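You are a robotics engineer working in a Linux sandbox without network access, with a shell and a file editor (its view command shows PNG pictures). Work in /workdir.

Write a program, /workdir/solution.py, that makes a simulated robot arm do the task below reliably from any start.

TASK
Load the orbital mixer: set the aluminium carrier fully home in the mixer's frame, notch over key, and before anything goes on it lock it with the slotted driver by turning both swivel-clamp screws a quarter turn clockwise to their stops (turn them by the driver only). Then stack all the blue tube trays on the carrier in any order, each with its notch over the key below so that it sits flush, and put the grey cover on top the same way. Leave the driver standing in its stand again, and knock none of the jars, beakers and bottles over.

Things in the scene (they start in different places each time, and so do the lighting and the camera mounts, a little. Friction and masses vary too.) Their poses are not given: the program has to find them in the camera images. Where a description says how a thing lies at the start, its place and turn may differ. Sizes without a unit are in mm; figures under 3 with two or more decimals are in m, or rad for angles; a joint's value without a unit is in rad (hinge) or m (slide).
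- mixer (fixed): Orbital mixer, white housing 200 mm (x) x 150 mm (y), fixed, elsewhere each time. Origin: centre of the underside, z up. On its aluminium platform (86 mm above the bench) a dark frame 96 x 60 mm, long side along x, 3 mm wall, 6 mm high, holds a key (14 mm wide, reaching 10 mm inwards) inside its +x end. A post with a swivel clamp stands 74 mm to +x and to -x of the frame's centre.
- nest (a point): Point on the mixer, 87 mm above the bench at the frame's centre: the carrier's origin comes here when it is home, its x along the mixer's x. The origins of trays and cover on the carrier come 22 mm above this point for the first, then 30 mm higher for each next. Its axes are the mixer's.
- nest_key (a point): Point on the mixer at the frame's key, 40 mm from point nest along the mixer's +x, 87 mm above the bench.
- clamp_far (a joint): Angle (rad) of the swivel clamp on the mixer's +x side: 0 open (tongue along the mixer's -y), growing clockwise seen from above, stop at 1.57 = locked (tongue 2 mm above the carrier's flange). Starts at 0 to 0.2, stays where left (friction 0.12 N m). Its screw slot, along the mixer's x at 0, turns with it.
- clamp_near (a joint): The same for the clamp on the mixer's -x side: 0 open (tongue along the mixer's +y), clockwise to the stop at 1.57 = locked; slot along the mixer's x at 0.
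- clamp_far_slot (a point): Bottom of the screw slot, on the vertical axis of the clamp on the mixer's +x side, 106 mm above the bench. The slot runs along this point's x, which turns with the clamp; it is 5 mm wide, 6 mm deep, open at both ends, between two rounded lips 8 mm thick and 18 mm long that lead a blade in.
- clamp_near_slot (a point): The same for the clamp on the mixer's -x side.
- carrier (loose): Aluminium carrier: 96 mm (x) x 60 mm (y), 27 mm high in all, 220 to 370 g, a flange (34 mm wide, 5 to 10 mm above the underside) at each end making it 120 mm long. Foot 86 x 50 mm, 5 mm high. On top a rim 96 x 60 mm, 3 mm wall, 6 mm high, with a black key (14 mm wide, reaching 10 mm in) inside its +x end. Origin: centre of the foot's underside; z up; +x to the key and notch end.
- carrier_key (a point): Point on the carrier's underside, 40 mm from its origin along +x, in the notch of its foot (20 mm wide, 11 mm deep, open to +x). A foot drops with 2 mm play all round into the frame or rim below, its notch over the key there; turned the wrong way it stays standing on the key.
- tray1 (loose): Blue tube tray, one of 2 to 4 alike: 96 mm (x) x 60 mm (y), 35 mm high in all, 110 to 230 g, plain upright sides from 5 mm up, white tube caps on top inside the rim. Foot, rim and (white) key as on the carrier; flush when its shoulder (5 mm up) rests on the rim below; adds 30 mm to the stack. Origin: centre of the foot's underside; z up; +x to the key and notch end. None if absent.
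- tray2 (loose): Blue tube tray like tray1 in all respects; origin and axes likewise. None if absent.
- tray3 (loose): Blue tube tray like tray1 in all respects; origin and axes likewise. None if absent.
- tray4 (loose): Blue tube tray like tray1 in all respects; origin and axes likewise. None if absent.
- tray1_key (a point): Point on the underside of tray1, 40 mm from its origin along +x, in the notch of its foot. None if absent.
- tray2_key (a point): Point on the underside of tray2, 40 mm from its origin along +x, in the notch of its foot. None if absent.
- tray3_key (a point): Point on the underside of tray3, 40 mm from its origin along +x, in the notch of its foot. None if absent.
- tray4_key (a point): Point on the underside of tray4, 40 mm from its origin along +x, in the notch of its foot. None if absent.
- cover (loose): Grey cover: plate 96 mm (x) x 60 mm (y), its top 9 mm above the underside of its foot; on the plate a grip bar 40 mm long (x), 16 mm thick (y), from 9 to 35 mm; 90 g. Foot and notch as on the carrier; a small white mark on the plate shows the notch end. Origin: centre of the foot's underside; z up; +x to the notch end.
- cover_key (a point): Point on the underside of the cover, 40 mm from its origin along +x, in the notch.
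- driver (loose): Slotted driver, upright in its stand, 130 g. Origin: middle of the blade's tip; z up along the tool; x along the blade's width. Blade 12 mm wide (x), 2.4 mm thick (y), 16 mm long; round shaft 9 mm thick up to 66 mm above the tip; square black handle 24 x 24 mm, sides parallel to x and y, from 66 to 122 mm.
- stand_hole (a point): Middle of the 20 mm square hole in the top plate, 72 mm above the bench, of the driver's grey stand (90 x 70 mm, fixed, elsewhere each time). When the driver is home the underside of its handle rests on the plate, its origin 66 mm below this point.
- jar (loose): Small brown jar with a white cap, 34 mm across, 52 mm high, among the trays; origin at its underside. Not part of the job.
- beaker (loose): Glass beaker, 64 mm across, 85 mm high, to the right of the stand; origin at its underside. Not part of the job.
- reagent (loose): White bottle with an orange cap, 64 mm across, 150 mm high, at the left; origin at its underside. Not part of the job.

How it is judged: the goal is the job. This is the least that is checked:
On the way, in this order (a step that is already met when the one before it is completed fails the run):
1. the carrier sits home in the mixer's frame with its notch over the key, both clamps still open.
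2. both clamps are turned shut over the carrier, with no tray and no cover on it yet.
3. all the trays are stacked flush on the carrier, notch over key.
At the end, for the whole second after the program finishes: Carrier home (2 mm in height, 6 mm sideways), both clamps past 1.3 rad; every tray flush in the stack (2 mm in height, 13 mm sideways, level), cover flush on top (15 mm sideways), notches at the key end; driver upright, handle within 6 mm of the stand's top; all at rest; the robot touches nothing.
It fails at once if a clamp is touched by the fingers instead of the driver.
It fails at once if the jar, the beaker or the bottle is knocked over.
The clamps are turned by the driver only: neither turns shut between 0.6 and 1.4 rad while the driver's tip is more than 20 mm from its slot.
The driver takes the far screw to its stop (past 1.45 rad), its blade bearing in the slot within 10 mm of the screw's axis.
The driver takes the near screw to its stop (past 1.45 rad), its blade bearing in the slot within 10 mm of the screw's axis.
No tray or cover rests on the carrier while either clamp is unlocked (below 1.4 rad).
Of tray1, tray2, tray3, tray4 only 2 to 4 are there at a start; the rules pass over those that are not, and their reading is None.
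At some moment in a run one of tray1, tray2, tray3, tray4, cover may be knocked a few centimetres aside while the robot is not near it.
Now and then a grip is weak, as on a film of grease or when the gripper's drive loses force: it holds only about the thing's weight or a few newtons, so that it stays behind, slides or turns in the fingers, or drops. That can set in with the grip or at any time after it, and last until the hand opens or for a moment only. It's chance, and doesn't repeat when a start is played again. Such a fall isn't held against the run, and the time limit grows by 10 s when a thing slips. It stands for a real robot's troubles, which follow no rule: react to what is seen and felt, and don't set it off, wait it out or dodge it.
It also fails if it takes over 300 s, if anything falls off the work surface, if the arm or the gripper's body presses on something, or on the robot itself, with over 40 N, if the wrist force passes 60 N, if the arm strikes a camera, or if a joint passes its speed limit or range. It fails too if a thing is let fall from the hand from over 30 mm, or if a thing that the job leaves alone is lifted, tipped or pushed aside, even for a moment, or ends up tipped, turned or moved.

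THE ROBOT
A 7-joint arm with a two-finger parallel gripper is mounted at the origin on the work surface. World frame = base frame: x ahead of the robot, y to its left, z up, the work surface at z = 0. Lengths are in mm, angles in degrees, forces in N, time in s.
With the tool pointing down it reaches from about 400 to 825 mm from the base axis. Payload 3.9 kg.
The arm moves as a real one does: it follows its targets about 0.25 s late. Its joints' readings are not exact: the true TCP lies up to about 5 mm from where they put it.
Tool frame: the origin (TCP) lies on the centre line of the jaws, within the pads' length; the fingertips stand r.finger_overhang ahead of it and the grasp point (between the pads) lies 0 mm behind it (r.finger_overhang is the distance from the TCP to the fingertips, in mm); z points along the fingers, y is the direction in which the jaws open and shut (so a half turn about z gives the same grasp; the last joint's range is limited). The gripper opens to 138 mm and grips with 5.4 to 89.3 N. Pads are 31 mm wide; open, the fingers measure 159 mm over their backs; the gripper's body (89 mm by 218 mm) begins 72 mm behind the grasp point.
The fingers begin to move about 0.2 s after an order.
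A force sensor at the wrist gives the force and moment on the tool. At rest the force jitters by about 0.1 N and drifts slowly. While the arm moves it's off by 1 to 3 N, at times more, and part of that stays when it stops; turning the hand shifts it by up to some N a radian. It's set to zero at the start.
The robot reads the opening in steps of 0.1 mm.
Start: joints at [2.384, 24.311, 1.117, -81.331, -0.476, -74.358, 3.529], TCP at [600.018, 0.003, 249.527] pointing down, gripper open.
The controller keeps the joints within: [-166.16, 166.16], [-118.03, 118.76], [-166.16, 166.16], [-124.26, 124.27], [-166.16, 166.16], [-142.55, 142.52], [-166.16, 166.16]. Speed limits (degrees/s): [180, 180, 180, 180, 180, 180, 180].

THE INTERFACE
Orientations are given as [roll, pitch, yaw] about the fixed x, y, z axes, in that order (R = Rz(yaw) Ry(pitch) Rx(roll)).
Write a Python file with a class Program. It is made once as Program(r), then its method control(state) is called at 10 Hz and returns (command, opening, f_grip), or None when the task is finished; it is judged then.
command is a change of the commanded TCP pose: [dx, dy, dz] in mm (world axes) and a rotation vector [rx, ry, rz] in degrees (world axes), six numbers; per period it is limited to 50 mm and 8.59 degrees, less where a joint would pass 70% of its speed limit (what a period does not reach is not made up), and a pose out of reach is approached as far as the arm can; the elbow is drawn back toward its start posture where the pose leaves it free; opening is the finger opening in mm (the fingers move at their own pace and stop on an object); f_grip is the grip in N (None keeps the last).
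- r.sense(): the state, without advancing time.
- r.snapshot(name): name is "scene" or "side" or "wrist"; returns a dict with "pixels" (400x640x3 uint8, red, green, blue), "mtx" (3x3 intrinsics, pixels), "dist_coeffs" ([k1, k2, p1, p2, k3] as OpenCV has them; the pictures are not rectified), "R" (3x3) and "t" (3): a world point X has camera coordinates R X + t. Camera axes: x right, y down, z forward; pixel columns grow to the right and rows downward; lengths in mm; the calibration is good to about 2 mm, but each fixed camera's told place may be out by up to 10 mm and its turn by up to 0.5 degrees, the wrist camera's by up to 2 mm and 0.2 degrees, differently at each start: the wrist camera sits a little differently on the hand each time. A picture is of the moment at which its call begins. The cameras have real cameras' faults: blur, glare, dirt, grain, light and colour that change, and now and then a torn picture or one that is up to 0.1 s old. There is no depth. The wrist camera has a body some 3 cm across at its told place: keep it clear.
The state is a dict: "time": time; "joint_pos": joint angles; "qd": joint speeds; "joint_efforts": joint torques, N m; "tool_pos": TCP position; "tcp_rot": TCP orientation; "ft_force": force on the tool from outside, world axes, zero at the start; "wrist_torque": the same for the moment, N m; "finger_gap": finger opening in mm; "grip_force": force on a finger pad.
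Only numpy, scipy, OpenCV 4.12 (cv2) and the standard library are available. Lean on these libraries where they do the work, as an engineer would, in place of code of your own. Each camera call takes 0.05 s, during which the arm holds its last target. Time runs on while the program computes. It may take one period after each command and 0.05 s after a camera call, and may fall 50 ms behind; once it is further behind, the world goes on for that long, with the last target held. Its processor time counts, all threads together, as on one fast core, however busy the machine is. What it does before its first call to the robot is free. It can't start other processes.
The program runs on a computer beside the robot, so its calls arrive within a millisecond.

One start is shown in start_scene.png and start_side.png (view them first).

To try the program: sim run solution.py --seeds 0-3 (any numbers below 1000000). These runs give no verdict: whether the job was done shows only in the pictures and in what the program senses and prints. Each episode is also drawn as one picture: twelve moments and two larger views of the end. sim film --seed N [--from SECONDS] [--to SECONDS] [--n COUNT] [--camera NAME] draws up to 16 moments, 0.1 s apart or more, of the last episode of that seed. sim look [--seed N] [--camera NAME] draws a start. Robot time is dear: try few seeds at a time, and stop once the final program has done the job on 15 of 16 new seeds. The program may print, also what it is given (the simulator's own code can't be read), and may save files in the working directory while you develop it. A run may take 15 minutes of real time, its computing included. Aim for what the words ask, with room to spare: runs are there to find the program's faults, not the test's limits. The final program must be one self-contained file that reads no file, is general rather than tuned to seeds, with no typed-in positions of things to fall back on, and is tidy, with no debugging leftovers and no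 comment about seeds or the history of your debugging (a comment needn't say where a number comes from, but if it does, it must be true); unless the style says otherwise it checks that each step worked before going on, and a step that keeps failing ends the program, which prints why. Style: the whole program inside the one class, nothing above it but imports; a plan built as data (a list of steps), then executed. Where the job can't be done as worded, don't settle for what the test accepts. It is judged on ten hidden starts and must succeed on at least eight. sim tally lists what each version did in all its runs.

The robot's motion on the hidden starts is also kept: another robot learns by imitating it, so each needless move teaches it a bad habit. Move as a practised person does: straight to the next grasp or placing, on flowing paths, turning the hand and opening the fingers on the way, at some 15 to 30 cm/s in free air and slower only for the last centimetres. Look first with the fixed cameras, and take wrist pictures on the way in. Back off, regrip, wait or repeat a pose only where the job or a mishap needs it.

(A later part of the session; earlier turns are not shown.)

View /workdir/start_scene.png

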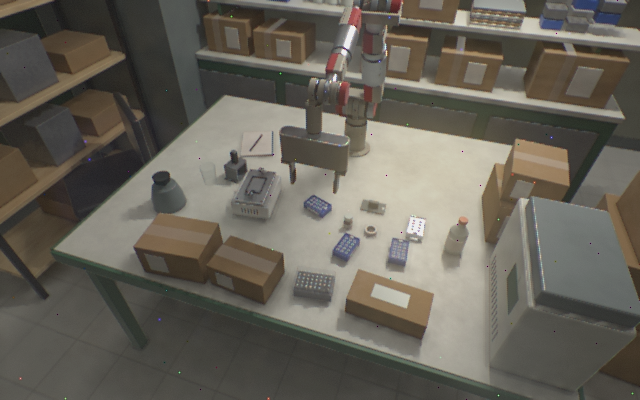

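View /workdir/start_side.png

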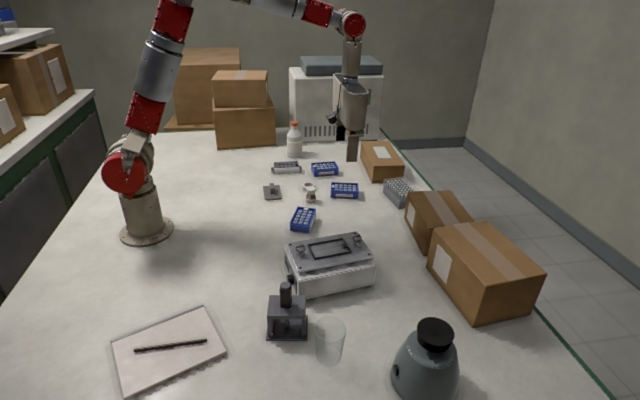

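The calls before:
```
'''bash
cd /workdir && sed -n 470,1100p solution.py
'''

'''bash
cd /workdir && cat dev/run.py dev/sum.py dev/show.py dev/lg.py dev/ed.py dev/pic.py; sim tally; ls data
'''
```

```text
                wait = max((reached - times).max(), 0)
                choices.append((max(wait, span - 0.6 * duration), wait, speed, span))
            return next(c[1:] for c in choices if c[0] < min(choices)[0] + 0.1)

        wait, speed, span = leg(start[2], floor)
        self.stroke(self.up(top - start[2]), speed=speed)
        self.stroke(across, wait)
        after, speed, span = leg(goal[2], floor[::-1])
        self.stroke(self.up(goal[2] - top), max(wait + duration + after - span, wait), speed)

    def halt(self):
        """Drop the planned motion and stay where the last command leads."""
        self.goal, self.strokes = self.target(), []

    def wait(self, seconds):
        end = self.clock + seconds
        while self.clock < end - 0.01:
            yield

    def descend(self, aim, focus, depth, play, feel=True):
        """Go down to `aim()`, entering the last `depth` only once the swaying arm is within `play` of its line.

        With `feel` it creeps past the entry and on to contact. Returns whether something was touched."""
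        bottom, forces, speed, steady, waited = aim(), [], 0, 0, 0
        self.nudge(np.r_[bottom[:2], self.goal[2], bottom[3:]], 0)
        for _ in range(150):
            if self.target()[2] - bottom[2] > depth + 10:
                self.watch(focus)
                bottom = aim()
                self.nudge(np.r_[bottom[:2], self.goal[2], bottom[3:]], 0.2)
            position, height = self.state["tool_pos"], self.goal[2] - bottom[2]
            forces.append(self.state["ft_force"][2])
            if forces[-1] - np.median(forces) > (4.5 if feel else 9):
                self.halt()
                self.goal[2] = position[2] + 1.2
                yield
                return True
            if position[2] - bottom[2] < (-5 if feel else 3):
                self.goal[2] = max(self.goal[2], min(position[2], bottom[2]))
                return False
            off = np.linalg.norm(position[:2] - self.goal[:2])
            twist = abs(self.wrap(self.coords(self.hand())[3] - self.goal[3]))
            steady = steady + 1 if off < play and twist < 1.5 * play else 0
            outside, blocked = height > depth + 2, steady < 2 and waited < 25
            if feel:
                slowest, ahead, lowest = 20, height - 8 - depth * (height > depth - 5), -9
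            else:
                slowest, ahead, lowest = 25, height - depth * (outside and blocked), 0
            if outside and blocked:
                lowest, waited = depth + 2.5, waited + (height < depth + 3)
                if waited == 24 and off > 5:  # the controller cut some commands short: start afresh from here
                    self.sent, waited = self.hand(), 10
            speed = min(speed + 45, 190, max(slowest, np.sqrt(max(ahead, 0) * 500)))
            self.goal[2] -= np.clip(height - lowest, 0, speed * self.period())
            self.note("down", *(position - self.goal[:3])[:2], position[2] - bottom[2], height, waited, *self.state["ft_force"])
            yield
        raise self.Setback("the arm does not reach its goal")

    # ---------------------------------------------------------------- clearance

    @staticmethod
    def solid_points(solids):
        """Points (x, y, height) that cover the tops of solids."""
        points = []
        for x, sx, sy, height in solids:
            u, v = (g.ravel() for g in np.meshgrid(*(np.linspace(-1, 1, int(s / 11) + 2) for s in (sx, sy or sx))))
            if not sy:
                u, v = np.array([u, v]) * np.maximum(np.abs(u), np.abs(v)) / np.maximum(np.hypot(u, v), 1e-6)
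            points.append(np.c_[x + u * sx / 2, v * (sy or sx) / 2, np.full(len(u), height)])
        return np.vstack(points)

    def obstacles(self, apart_from):
        return np.vstack([self.apply(t.pose, self.bulk[t.kind]) for t in self.things if t is not apart_from])

    def hand_shapes(self, gap):
        """Fingers, body and load as rectangles in the hand frame: (x, y, half size x, half size y, underside)."""
        shapes = [(0, 0, 44.5, 109, 72)]
        shapes += [(0, side * (gap / 2 + 5.5), 15.5, 5.5, -self.r.finger_overhang) for side in (-1, 1)]
        if self.held is not None:
            points = self.apply(self.grip, self.bulk[self.held.kind] * (1, 1, 0))
            low, high = points.min(0), points.max(0)
            shapes.append((*(low + high)[:2] / 2, *(high - low)[:2] / 2, low[2]))
        return shapes

    @staticmethod
    def distances(hands, shape, points):
        """Level distances from a rectangle of the hand, in each of several poses, to points."""
        local = (points[:, 0] + 1j * points[:, 1] - hands[:, :1] - 1j * hands[:, 1:2])
        local = local * np.exp(-1j * np.radians(hands[:, 3:4])) - complex(*shape[:2])
        return np.hypot(np.maximum(np.abs(local.real) - shape[2], 0), np.maximum(np.abs(local.imag) - shape[3], 0))

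    def floor(self, hands, points, margin):
        """The lowest safe TCP height for each of several hand poses; the jar may stand anywhere."""
        gap = self.width if self.held is not None else max(self.opening, 74)
        return np.max([np.where(self.distances(hands, shape, points) < margin, points[:, 2].clip(52), 52).max(1) + 16 - shape[4]
                       for shape in self.hand_shapes(gap)], axis=0)

    def room(self, hand, shapes, points):
        """The level clearance of the hand in one pose."""
        return min(self.distances(hand[None], shape, points[points[:, 2] > hand[2] + shape[4] - 3]).min(initial=99)
                   for shape in shapes)

    # ---------------------------------------------------------------- keeping track of things

    def add(self, kind, pose):
        self.things.append(SimpleNamespace(kind=kind, pose=pose, sightings=[], seen=-np.inf, tried=-np.inf,
                                           astray=False))
        return self.things[-1]

    def loose(self, kind):
        return [t for t in self.things if t.kind == kind and not any(t is s for s in self.stack)]

    def only(self, kind):
        return next(t for t in self.things if t.kind == kind)

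    def bench_height(self):
        """The bench's height as the arm's readings have it."""
        return self.stack[0].pose[2, 3] - 0.7

    def survey(self):
        """Calibrate the wrist camera on the fingertips and find everything with the fixed cameras."""
        gap = self.state["finger_gap"]
        self.models["fingers"] = self.edge_points(
            [("box", 0, side * (gap / 2 + 5.5), 31, 11, 90, -self.r.finger_overhang, -1, 1) for side in (-1, 1)])
        offsets = []
        for _ in range(3):
            view = self.wrist_view(masked=False)
            pose = self.fit(view, "fingers", view.hand, [2, 2, 2, 0.01, 0.01, 0.01], (7, 4, 2))[0]
            offsets.append((np.linalg.inv(view.hand) @ pose)[:3, 3] - self.FINGER_BIAS)
        self.mount = np.clip(np.median(offsets, axis=0), -2.5, 2.5)
        self.note("mount", *self.mount)

        views = self.fixed_views(3)
        self.stack.append(self.add("mixer", self.best_spot(self.bench_scores(views, "mixer"))[0]))
        self.stack[0].turned = dict.fromkeys(self.CLAMPS, 5.7)
        if not self.find_trays(views):
            raise RuntimeError("no trays are seen")
        for kind in ("stand", "bottle"):
            self.add(kind, self.best_spot(self.bench_scores(views, kind))[0])
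        x, y, _, yaw = self.coords(self.only("stand").pose)[:4]
        self.add("driver", self.pose(x, y, self.DRIVER_HOME, self.wrap(yaw, 180)))
        scores = {kind: self.bench_scores(views, kind) for kind in ("carrier", "cover")}
        pairs = []
        for first, second in (("carrier", "cover"), ("cover", "carrier")):
            pose, score = self.best_spot(scores[first])
            other, more = self.best_spot(scores[second], [pose])
            pairs.append((score + more, {first: pose, second: other}))
        for kind, pose in max(pairs, key=lambda pair: pair[0])[1].items():
            self.add(kind, pose)
        for kind in ("roll", "jar"):
            self.clutter[kind] = [self.bench_scores(views, kind)]
            self.add(kind, self.best_spot(self.clutter[kind][0], apart=50)[0])
        places = [t.pose[:2, 3] for t in self.things if t.kind in self.RISE.keys() - {"mixer"} | {"cover"}]
        self.area = np.min(places, axis=0) - 20, np.max(places, axis=0) + 20
        for t in self.things:
            self.note("found", t.kind, *self.coords(t.pose)[:4])

    def yaws(self, kind, step):
        symmetry = {"stand": 180, "driver": 90, "jar": step, "roll": step, "bottle": step}
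        return np.arange(0, symmetry.get(kind, 360), step)

    def bench_scores(self, views, kind):
        """Best score and yaw for each spot of the bench, allowing for the cameras' disagreement."""
        yaws = self.yaws(kind, 10)
        scores = [self.scores(view, kind, *self.bench, 0, yaws) for view in views]
        total = np.mean([s + maximum_filter(s, (1, 5, 5)) for s in scores], axis=0) / 2
        return total.max(0), yaws[total.argmax(0)]

    def best_spot(self, scores, avoid=(), apart=70, ignore=None):
        """The best-scoring pose within reach that is not taken by a known thing, and its score."""
        x, y = np.meshgrid(*self.bench, indexing="ij")
        free = (np.hypot(x, y) > 380) & (np.hypot(x, y) < 830)
        taken = [(t.pose, apart + 60 * (t.kind == "mixer")) for t in self.things if t is not ignore]
        for pose, distance in taken + [(pose, apart) for pose in avoid]:
            free &= np.hypot(x - pose[0, 3], y - pose[1, 3]) > distance
        best = np.unravel_index(np.where(free, scores[0], -9).argmax(), x.shape)
        return self.pose(x[best], y[best], 0, scores[1][best]), scores[0][best]

    def blueness(self, views):
        """How blue the bench is around each spot, in each view."""
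        blue = []
        for view in views:
            pixels = self.plan_pixels(view, *self.bench, 28)
            plan = -self.sample(self.tint(view), pixels) * self.sample(view.clear, pixels)
            blue.append(cv2.blur(cv2.morphologyEx(plan, cv2.MORPH_CLOSE, np.ones((7, 7))), (15, 15)))
        return np.array(blue)

    def find_trays(self, views):
        """Add the trays that lie on the bench and are not known yet."""
        blue, found = self.blueness(views), []
        self.note("blue", self.best_spot((blue.max(0), blue[0]))[1])
        if self.best_spot((blue.max(0), blue[0]))[1] > 0.1:
            score, yaw = self.bench_scores(views, "tray")
            while sum(t.kind == "tray" for t in self.things) < 4:
                pose, best = self.best_spot((score + blue.mean(0), yaw), apart=75)
                self.note("tray", best, *pose[:2, 3])
                if best < 0.35:
                    break
                found.append(self.add("tray", pose))
        return found

    def relocate(self, part):
        """Look for a missing part all over the bench."""
        views = self.fixed_views(3)
        score, yaw = self.bench_scores(views, part.kind)
        if part.kind == "tray":
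            score = score + self.blueness(views).mean(0)
        part.pose = self.best_spot((score, yaw), [part.pose], 45, part)[0]

    def watch(self, focus, eager=False):
        """Take a wrist picture if one is due and learn from it. Returns whether the focus was seen."""
        if self.held is not None:
            self.check_held()
        if self.state["time"] - self.last_picture < (0.1 if eager else 0.22):
            return False
        view = self.wrist_view()
        if self.held is not None:
            self.track_held(view)
            self.hide(view, self.held)
        if focus is not None and focus.kind == "driver" and not focus.sightings:
            self.sight(view, self.only("stand"))
        seen = focus is not None and self.sight(view, focus)
        if len(self.stack) > 1 and focus is not self.stack[0]:
            self.sight(view, self.stack[0])
        others = [t for t in self.things if t is not focus and t is not self.held and len(t.sightings) < 2
                  and t.kind in ("tray", "cover", "mixer", "stand", "bottle") and t.seen < view.time
                  and self.visible(view, t.kind, t.pose) > 0.7]
        if others:
            self.sight(view, min(others, key=lambda t: t.tried))
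        if len(self.stack) == 1:
            self.place_clutter(view)
        return seen

    def place_clutter(self, view):
        """Pool the pictures taken in passing to place the jar and the tape roll."""
        kind = min(self.clutter, key=lambda k: len(self.clutter[k]))
        self.clutter[kind].append((self.scores(view, kind, *self.bench, 2, [0])[0], 0))
        pooled = sum(np.maximum(score, 0) ** 2 for score, _ in self.clutter[kind])
        thing = self.only(kind)
        thing.pose = self.best_spot((pooled, 0 * pooled), apart=45, ignore=thing)[0]

    def sight(self, view, thing):
        """Measure a resting thing in a wrist picture and merge that with its earlier sightings."""
        kind = "platform" if thing.kind == "mixer" and self.stack[1:] else thing.kind
        stand, needed = self.only("stand"), 0.35 if kind in ("stand", "bottle") else 0.5
        if (self.visible(view, kind, thing.pose) < (0.4 if thing.kind == "mixer" else 0.65)
                or kind == "driver" and not stand.sightings):
            return False
        thing.tried, guess = view.time, thing.pose.copy()
        if kind == "driver" and not thing.sightings:
            guess[:3, 3] = stand.pose[:3, 3] + (0, 0, self.DRIVER_HOME)
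        elif guess[2, 3] < 15 and thing.kind not in ("mixer", "driver") and not thing.astray:
            guess[2, 3] = self.bench_height()

        def measure(start):
            free = thing.kind == "mixer" or thing.astray and start[2, 3] > 15
            result = self.fit(view, kind, start, [4, 4, 4 if free else 0.05, 4, 0.01, 0.01])
            tilted = self.fit(view, kind, result[0], [4, 4, 5, 4, 8, 8]) if thing.astray else result
            return tilted if tilted[1] > result[1] + 0.15 else result

        stacked = any(thing is s for s in self.stack)
        pose, quality, spread = measure(guess)
        settled = stacked and (len(self.stack) > 1 or len(thing.sightings) > 2)
        if not settled and (quality < needed + 0.2 or thing.seen < 0 or kind == "driver"):
            results = [(pose, quality, spread)] + [measure(start) for start in self.search(view, thing, guess)]
            pose, quality, spread = max(results, key=lambda result: result[1])
        self.note("sight", kind, quality, view.speed, *self.coords(pose), *spread[:4])
        if quality < needed:
            return False
        coords = self.coords(pose)
        if kind in ("stand", "driver"):
            along = self.wrap(coords[3] if kind == "stand" else self.coords(stand.pose)[3], 180)
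            coords[3] = along + self.wrap(coords[3] - along, 90)
        distance = np.linalg.norm(view.eye - self.apply(pose, self.models[kind][:, :3]).mean(0))
        error = np.hypot(2 * spread, 0.2 * (distance / 200) ** 2 + 0.008 * view.speed) / quality ** 2
< truncated lines 276-314 >
...          part.astray = True
            if part.kind == "driver":
                part.pose, part.astray = self.only("stand").pose @ self.pose(z=self.DRIVER_HOME), False
            raise self.Setback("it slipped out of the fingers")

    def slipping(self):
        self.check_held()
        slid = np.linalg.norm((self.grip - self.first_grip)[:3, 3])
        return self.state["grip_force"] < 0.5 * self.GRIP or slid > (5 if self.held.kind == "cover" else 3)

    def fit_held(self, view, grip, along, down, pitch):
        """Fit the held part with the given slack along the pads, down them and about the jaws' axis."""
        axes = np.abs(self.grip[:3, :3].T).round()
        slack = np.r_[axes @ (along, 0.1, down), (axes @ (0.01, pitch, 0.1))[::-1]]
        pose, quality, _ = self.fit(view, self.held.kind, view.hand @ grip, slack + 0.01)
        return np.linalg.inv(view.hand) @ pose, quality

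    def learn_grip(self):
        """Measure where a part lies along the pads just after they have closed on it."""
        view = self.wrist_view()
        kind, askew = self.held.kind, self.held.astray and self.held.pose[2, 3] > 15
        grip, quality = self.fit_held(view, self.grip, 1 if kind == "driver" else 3,
                                      3 * (askew or kind in ("tray", "carrier")), 3 * askew)
        self.note("grip", self.width, quality, *self.coords(self.grip), "|", *self.coords(grip))
        self.first_grip = self.grip = grip if quality > 0.5 else self.grip
        self.held.pose, self.rested = view.hand @ self.grip, self.clock

    def track_held(self, view):
        """Follow the held part, which a weak grip lets slide down the pads or turn between them."""
        self.check_held()
        driver = self.held.kind == "driver"
        grip, quality = self.fit_held(view, self.first_grip, 0 if driver else 0.3, 0.05 if driver else 2, 0)
        moved, better = self.fit_held(view, self.grip, 0 if driver else 3, 3, 0 if driver else 3)
        if max(quality, better) < (0.35 if driver else 0.6):
            guesses = [self.pose(z=-drop, pitch=pitch) @ self.grip for drop in (-5, 0, 5, 10, 16, 23)
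                       for pitch in ((0,) if driver else (-16, -8, 0, 8, 16))]
            moved, better = max((self.fit_held(view, guess, 0 if driver else 3, 3, 0 if driver else 3)
                                 for guess in guesses), key=lambda result: result[1])
        self.note("held", quality, *self.coords(grip)[:4], "|", better, *self.coords(moved), self.state["finger_gap"], self.state["grip_force"])
        if better > max(quality + 0.15, 0.5):
            self.grip = moved
        elif quality > 0.45:
            self.grip = grip
        self.held.pose = view.hand @ self.grip

    # ---------------------------------------------------------------- pictures

    def view(self, shot, pixels):
        camera = np.eye(4)
        camera[:3, :3], camera[:3, 3] = shot["R"], shot["t"]
        rgb = pixels.astype(np.float32)
        grey = cv2.GaussianBlur(rgb[..., 0] + rgb[..., 1], (0, 0), 0.7)
        return SimpleNamespace(rgb=rgb, grey=grey, camera=camera, eye=np.linalg.inv(camera)[:3, 3],
                               mtx=np.array(shot["mtx"]), lens=np.array(shot["dist_coeffs"]),
                               clear=np.pad(np.ones(np.subtract(grey.shape, 8), np.uint8), 4))

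    def fixed_views(self, count):
        views = []
        for name in ("scene", "side"):
            shots = [self.r.snapshot(name) for _ in range(count)]
            views.append(self.view(shots[0], np.median([shot["pixels"] for shot in shots], axis=0)))
            for part in self.stack[1:]:
                self.hide(views[-1], part)
        return views

    def wrist_view(self, masked=True):
        """A wrist picture with its camera pose corrected and the gripper masked out."""
        self.state = self.r.sense()
        shot = self.r.snapshot("wrist")
        view = self.view(shot, shot["pixels"])
        view.hand, view.time = self.hand(), self.state["time"]
        view.speed = 8 * np.abs(self.state["qd"][:6]).max() + 2 * abs(self.state["qd"][6])
        correction = view.hand[:3, :3] @ self.mount
        view.camera, view.eye = view.camera @ self.pose(*correction), view.eye - correction
        view.clear[311:] = 0
        if masked:
            for side in (-1, 1):
                y = side * (self.state["finger_gap"] / 2 + np.array([-0.5, 11.5]))
                self.mask(view, self.apply(view.hand, self.corners((-16, 16), y, (-12, 72))), 1)
                self.mask(view, self.apply(view.hand, self.corners((-16, 18), (y[0], side * 110), (62, 72))), 2)
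        self.last_picture = view.time
        return view

    @staticmethod
    def corners(xs, ys, zs):
        return np.array([(x, y, z) for x in xs for y in ys for z in zs], float)

    def mask(self, view, points, border):
        hull = cv2.convexHull(np.rint(self.project(view, points)).astype(np.int32))
        cv2.fillConvexPoly(view.clear, hull, 0)
        cv2.polylines(view.clear, [hull], True, 0, 2 * border + 1)

    def hide(self, view, part):
        bulk = self.bulk[part.kind]
        self.mask(view, self.apply(part.pose, np.vstack([bulk, bulk * (1, 1, 0)])), 4)

    def project(self, view, points):
        """Pixels of world points; far quicker on large grids than cv2.projectPoints, which adds derivatives."""
        p = self.apply(view.camera, points)
        x, y = (np.clip(p[..., i] / np.maximum(p[..., 2], 1), -1.3, 1.3) for i in (0, 1))
        k1, k2, p1, p2, k3 = view.lens
        r2 = x * x + y * y
        gain = 1 + r2 * (k1 + r2 * (k2 + r2 * k3))
        bent = np.stack([x * gain + 2 * p1 * x * y + p2 * (r2 + 2 * x * x),
                         y * gain + 2 * p2 * x * y + p1 * (r2 + 2 * y * y)], -1)
        return bent * np.diag(view.mtx)[:2] + view.mtx[:2, 2]

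    def plan_pixels(self, view, xs, ys, z):
        return self.project(view, np.stack(np.broadcast_arrays(xs[:, None], ys[None, :], z), -1))

    @staticmethod
    def sample(image, pixels):
        return cv2.remap(image, pixels.astype(np.float32), None, cv2.INTER_LINEAR, borderMode=cv2.BORDER_REPLICATE)

    def tint(self, view):
        """Orange (+) against blue (-), relative to the bench's colour."""
        bench = self.plan_pixels(view, self.bench[0][::8], self.bench[1][::8], 0)
        white = np.median(self.sample(view.rgb, bench)[self.sample(view.clear, bench) > 0], axis=0) + 1
        red, _, blue = cv2.split(cv2.GaussianBlur(view.rgb, (0, 0), 0.8) / white)
        return (red - blue) / (red + blue + 0.3)

    def image(self, view, kind):
        """The picture in which a kind's edges are sought: the bottle is known by its orange cap."""
        return 100 + 60 * np.maximum(self.tint(view), 0.1) if kind == "bottle" else view.grey

    # ---------------------------------------------------------------- edge models

    @staticmethod
    def edge_points(outlines):
        """Sample outlines into rows of (x, y, top z, bottom z, normal x, normal y, shade, weight, size, jut)."""
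        rows = []
        for shape, x, y, sx, sy, top, bottom, shade, weight in outlines:
            if shape == "disc":
                angles = np.linspace(0, 2 * np.pi, 8 if sx < 15 else 24, endpoint=False)
                normals = np.c_[np.cos(angles), np.sin(angles)]
                points = normals * sx / 2
            else:
                points, normals = [], []
                for normal in np.array([(1, 0), (0, 1), (-1, 0), (0, -1)]):
                    along = normal[::-1] * (sx, sy)
                    count = 12 if np.abs(along).max() > 45 else 5
                    points += [normal * (sx, sy) / 2 + u * along for u in np.linspace(-0.36, 0.36, count)]
                    normals += [normal] * count
            sign = -1 if shape == "hole" else 1
            rows += [(x + p[0], y + p[1], top, bottom, *(sign * n), sign * shade, weight / len(points), sx,
                      5 * (shape == "plinth")) for p, n in zip(points, normals)]
        return np.array(rows, float)

    def silhouette(self, model, pose, eye):
        """World points and normals of a model's edges; a wall that faces the camera shows its lower edge."""
        normals = model[:, 4:6] @ pose[:3, :2].T
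        top, bottom = self.apply(pose, model[:, :3]), self.apply(pose, model[:, [0, 1, 3]]) + model[:, 9:] * normals
        slope = model[:, 9:] / np.maximum(model[:, 2:3] - model[:, 3:4], 1)
        facing = ((eye - top) * (normals + slope * pose[:3, 2])).sum(1) > 0
        return np.where(facing[:, None], bottom, top), normals

    def visible(self, view, kind, pose):
        model = self.models[kind]
        pixels = self.project(view, self.silhouette(model, pose, view.eye)[0])
        return np.average(self.sample(view.clear, pixels[None])[0], weights=model[:, 7])

    def scores(self, view, kind, xs, ys, z, yaws):
        """How well the picture's edge directions match an upright model, for each yaw, x and y."""
        model, image, step = self.models[kind], self.image(view, kind), xs[1] - xs[0]
        model = model[model[:, 8] > 7]
        pad = int(np.hypot(*model[:, :2].T).max() / step) + 2
        wide = [grid[0] + step * np.arange(-pad, len(grid) + pad) for grid in (xs, ys)]
        levels, angles, maps = np.unique(model[:, 2:4]), np.arange(8, dtype=np.float32) * np.float32(np.pi / 8), []
        for level in levels:
            pixels = self.plan_pixels(view, *wide, z + level)
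            plan = self.sample(image, pixels)
            gx, gy = cv2.Sobel(plan, -1, 0, 1) / 8, cv2.Sobel(plan, -1, 1, 0) / 8
            size = np.hypot(gx, gy) + 1e-3
            strength = size / np.hypot(size, 0.03 * plan + 2) * self.sample(view.clear, pixels)
            cosines = [(gx * np.cos(a) + gy * np.sin(a)) / size for a in angles]
            signed = [cv2.GaussianBlur(c * c * c * strength, (3, 3), 0.7) for c in cosines]
            either = [cv2.GaussianBlur((1.5 * c * c - 0.75) * strength, (3, 3), 0.7) for c in cosines]
            maps.append(signed + [-m for m in signed] + either)
        windows = sliding_window_view(np.array(maps), (len(xs), len(ys)), axis=(2, 3))
        centre, weights = np.array([xs.mean(), ys.mean(), z]), (model[:, 7] / model[:, 7].sum()).astype(np.float32)
        result = []
        for yaw in yaws:
            points, normals = self.silhouette(model, self.pose(*centre, yaw), view.eye)
            points -= centre
            direction = np.rint(np.arctan2(normals[:, 1], normals[:, 0]) / angles[1]).astype(int)
            channel = np.where(model[:, 6] == 0, 16 + direction % 8, (direction + 8 * (model[:, 6] > 0)) % 16)
            i, j = np.rint(points[:, :2] / step).astype(int).T + pad
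            result.append(np.tensordot(weights, windows[np.abs(points[:, 2:] - levels).argmin(1), channel, i, j], 1))
        return np.array(result)

    def fit(self, view, kind, pose, slack, reaches=(5, 3, 2)):
        """Fit a model's edges to a picture from a pose that is good to `slack` in its own six coordinates.

        Returns the pose, the share of the visible edges that were found on it, and its standard errors."""
        model, image, shift, prior = self.models[kind], self.image(view, kind), np.zeros(6), 1 / np.square(slack)
        for reach in reaches:
            points, normals = self.silhouette(model, pose, view.eye)
            pixels = self.project(view, points)
            along = self.project(view, points + np.cross(pose[:3, 2], normals)) - pixels
            along /= np.linalg.norm(along, axis=1, keepdims=True) + 1e-9
            across = along[:, ::-1] * (1, -1)
            across *= np.sign(((self.project(view, points + normals) - pixels) * across).sum(1))[:, None]

            # Find the nearest strong edge of the right shade across each model point.
            offsets = np.arange(-reach - 1, reach + 1.1, 0.5)
            lines = pixels[:, None] + offsets[:, None] * across[:, None]
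            profile = sum(self.sample(image, lines + k * along[:, None]) for k in (-0.7, 0.7)) / 2
            slope, offsets, rows = profile[:, 2:] - profile[:, :-2], offsets[2:-2], np.arange(len(model))
            slope = np.where(model[:, 6:7] == 0, np.abs(slope), -model[:, 6:7] * slope)
            peaks = (slope[:, 1:-1] >= slope[:, :-2]) & (slope[:, 1:-1] > slope[:, 2:])
            best = (slope[:, 1:-1] * peaks * np.exp(-(offsets / reach) ** 2)).argmax(1)
            a, b, c = (slope[rows, best + k] for k in range(3))
            contrast, clear = b / (profile.mean(1) + 30), self.sample(view.clear, pixels[None])[0] > 0
            usable = peaks[rows, best] & (contrast > 0.015) & clear
            found = np.where(usable, offsets[best] + 0.25 * (a - c) / np.minimum(a - 2 * b + c, -1e-3), 0)

            # Move the pose onto those edges by reweighted least squares.
            moves = [*pose[:3, :3].T] + [np.radians(np.cross(pose[:3, k], points - pose[:3, 3])) for k in (2, 1, 0)]
            jacobian = np.stack([((self.project(view, points + m) - pixels) * across).sum(1) for m in moves], 1)
            change = np.zeros(6)
            for scale in (reach, reach / 2, reach / 3, reach / 3):
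                weight = 4 * usable * np.clip(contrast / 0.08, 0, 1)
                weighted = jacobian.T * weight / (1 + ((found - jacobian @ change) / scale) ** 2) ** 2
                normal = weighted @ jacobian + np.diag(prior)
                change = np.linalg.solve(normal, weighted @ found - prior * shift)
            shift += change
            pose = pose @ self.pose(*change)
        hits = usable & (np.abs(found - jacobian @ change) < 0.9)
        self.dbg = pixels, across, found, usable, found - jacobian @ change
        return pose, model[hits, 7].sum() / (model[clear, 7].sum() + 1e-6), np.sqrt(np.diag(np.linalg.inv(normal)))

    # ---------------------------------------------------------------- geometry

    @staticmethod
    def pose(x=0.0, y=0.0, z=0.0, yaw=0.0, pitch=0.0, roll=0.0):
        matrix = np.eye(4)
        matrix[:3, :3] = Rotation.from_euler("xyz", [roll, pitch, yaw], degrees=True).as_matrix()
        matrix[:3, 3] = x, y, z
        return matrix

    @staticmethod
    def coords(matrix):
        return np.r_[matrix[:3, 3], Rotation.from_matrix(matrix[:3, :3]).as_euler("xyz", degrees=True)[::-1]]

    @staticmethod
    def apply(matrix, points):
        return points @ matrix[:3, :3].T + matrix[:3, 3]

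    @staticmethod
    def up(height):
        return np.array([0, 0, height, 0, 0, 0], float)

    @staticmethod
    def wrap(angle, period=360):
        return (angle + period / 2) % period - period / 2

    @staticmethod
    def bearing(point):
        return np.degrees(np.arctan2(point[1], point[0]))

    def reachable_yaw(self, yaw, point):
        """The turn of the hand, equal to a yaw, that the last joint can make at a point."""
        return self.bearing(point) + self.wrap(yaw - self.bearing(point))
```

```text
import sys,pickle,os,time,traceback,hashlib
sys.path.insert(0,'/workdir')
import numpy as np, solution, cv2
class Rec:
    def __init__(s,r): s.r=r; s.finger_overhang=r.finger_overhang; s.shots=[]; s.last=None
    def sense(s): s.last=s.r.sense(); return s.last
    def snapshot(s,n):
        st=s.r.sense(); c=s.r.snapshot(n); s.shots.append((n,st,c)); return c
class Program(solution.Program):
    def __init__(s,r):
        s.notes=[]; s.log=[]; super().__init__(Rec(r))
    def note(s,*v): s.notes.append((s.state['time'],len(s.r.shots)-1)+v)
    def control(s,st):
        t=time.process_time()
        try: c=super().control(st)
        except Exception: traceback.print_exc(file=sys.stdout); c=None
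        s.log.append((st,s.target(),s.opening,time.process_time()-t,s.held.kind if s.held else None))
        if c is None or st['time']>290:
            i=0
            while True:
                try: f=open(f'/workdir/data/r{i}.pkl','xb'); break
                except FileExistsError: i+=1
            pickle.dump(dict(notes=s.notes,log=s.log,shots=[(n,a,dict(c,pixels=cv2.imencode('.jpg',c['pixels'],[1,95,cv2.IMWRITE_JPEG_SAMPLING_FACTOR,cv2.IMWRITE_JPEG_SAMPLING_FACTOR_444])[1].ravel())) for n,a,c in s.r.shots[:480]],mount=s.mount,things=[(t.kind,t.pose) for t in s.things]),f); f.close(); print('log',i,'t',round(st['time'],1)); return None
        return c
import sys,pickle,numpy as np
for r in sys.argv[1:]:
    d=pickle.load(open(f'data/r{r}.pkl','rb')); print('== log',r,'cpu max',sorted(int(1e3*l[3]) for l in d['log'])[-5:])
    N=d['notes']; f=lambda v:' '.join('%.1f'%a if isinstance(a,(float,np.floating)) and abs(a)>=1 else '%.2f'%a if isinstance(a,(float,np.floating)) else str(a) for a in v); D=[];T=[];H=[]
    for n in N:
        k=n[2]
        if k=='down': D.append(n)
        elif k=='turn': T.append(n)
        elif k=='held': H.append(n)
        elif k in('grasp','grip','insert','rest','seated','stowed'):
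            x=''
            if k in('insert','grip') and D:
                e=[a for a in D if a[5]<(7 if k=='insert' else 30)][:1] or D[-1:]; x=' [%.1fs wait %d off %.1f %.1f]'%(D[-1][0]-D[0][0],D[-1][7],e[0][3],e[0][4])
                if k=='insert' and H: x+=' heldq %.2f/%.2f'%(min(h[3] for h in H),np.median([h[3] for h in H]))
                D=[];H=[]
            if T: print('   turn end %.0f torque med %.2f last %.2f side %.1f'%(T[-1][3],np.median([t[4] for t in T]),T[-1][4],max(np.hypot(t[5],t[6]) for t in T))); T=[]
            if k=='grasp': n=n[:11]
            if k=='grip': n=n[:5]+n[5:6]+n[7:8]+n[11:15]
            print('%.1f #%d'%n[:2],f(n[2:])+x)
import sys,pickle,numpy as np
d=pickle.load(open(f'data/r{sys.argv[1]}.pkl','rb')); t0,t1=(float(a) for a in sys.argv[2:4]); skip=sys.argv[4].split(',') if len(sys.argv)>4 else []
for n in d['notes']:
    if t0<=n[0]<=t1 and n[2] not in skip: print('%.2f #%d'%n[:2],*[('%.2f'%v if isinstance(v,(float,np.floating)) else v) for v in n[2:]])
import sys,pickle,numpy as np
np.set_printoptions(precision=1,suppress=True,linewidth=200)
d=pickle.load(open(f'data/r{sys.argv[1]}.pkl','rb')); t0,t1=(float(a) for a in sys.argv[2:4])
for st,tg,op,cpu,h in d['log']:
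    if t0<=st['time']<=t1: print('%.2f'%st['time'],tg[:5],st['tool_pos'],st['tcp_rot'],'F',st['ft_force'],'M',(st['wrist_torque']*100).round(),'gap %.0f %.1f %.0f'%(op,st['finger_gap'],st['grip_force']),int(cpu*1e3),h)
def sub(a,b,f='/workdir/solution.py'):
    s=open(f).read(); assert s.count(a)==1,(s.count(a),a); open(f,'w').write(s.replace(a,b))
def between(a,b,new,f='/workdir/solution.py'):
    s=open(f).read(); assert s.count(a)==1,(s.count(a),a); i=s.index(a); j=s.index(b,i); open(f,'w').write(s[:i]+new+s[j:])
import sys,pickle,numpy as np,cv2
def load(i):
    d=pickle.load(open(f'data/r{i}.pkl','rb'))
    return d
def pix(c):
    p=c['pixels']; return p if p.ndim==3 else cv2.imdecode(p,1)
if __name__=='__main__':
    x0,y0,w,h=(int(a) for a in sys.argv[1].split(',')); cols=int(sys.argv[2]); ims=[]; D={}
    for a in sys.argv[3:]:
        r,k=a.split(':'); d=D.setdefault(r,None) or load(r); D[r]=d; n,st,c=d['shots'][int(k)]
        im=pix(c)[y0:y0+h,x0:x0+w]; im=(255*(im/max(np.percentile(im,99.8),1)).clip(0,1)**.8).astype(np.uint8); s=1900/cols/w
        im=cv2.resize(im,None,fx=s,fy=s,interpolation=cv2.INTER_CUBIC); cv2.putText(im,a+' %.1f'%st['time'],(5,18),0,.6,(255,0,0),2); ims.append(im)
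    while len(ims)%cols: ims.append(ims[0]*0)
    cv2.imwrite('pics/z.png',np.vstack([np.hstack(ims[cols*k:cols*k+cols]) for k in range(len(ims)//cols)])[...,::-1])
version 1, dev/probe0.py: 16 runs, on seeds 0-15; peak wrist force 1 N, highest fall 0 mm, largest shift of a thing to be left alone 0 mm
version 2, dev/probe1.py: 1 runs, on seeds 0; peak wrist force 3 N, highest fall 0 mm, largest shift of a thing to be left alone 0 mm
version 3, dev/run.py: 1 runs, on seeds 5; peak wrist force 18 N, highest fall 0 mm, largest shift of a thing to be left alone 0 mm
version 4, dev/run.py: 6 runs, on seeds 0-3,5-6; peak wrist force 22 N, highest fall 0 mm, largest shift of a thing to be left alone 0 mm
The program as it stands hasn't run.
p1.pkl
r0.pkl
r1.pkl
r2.pkl
r3.pkl
r4.pkl
r5.pkl
r6.pkl
s0.pkl
s1.pkl
s10.pkl
s11.pkl
s12.pkl
s13.pkl
s14.pkl
s15.pkl
s2.pkl
s3.pkl
s4.pkl
s5.pkl
s6.pkl
s7.pkl
s8.pkl
s9.pkl
```

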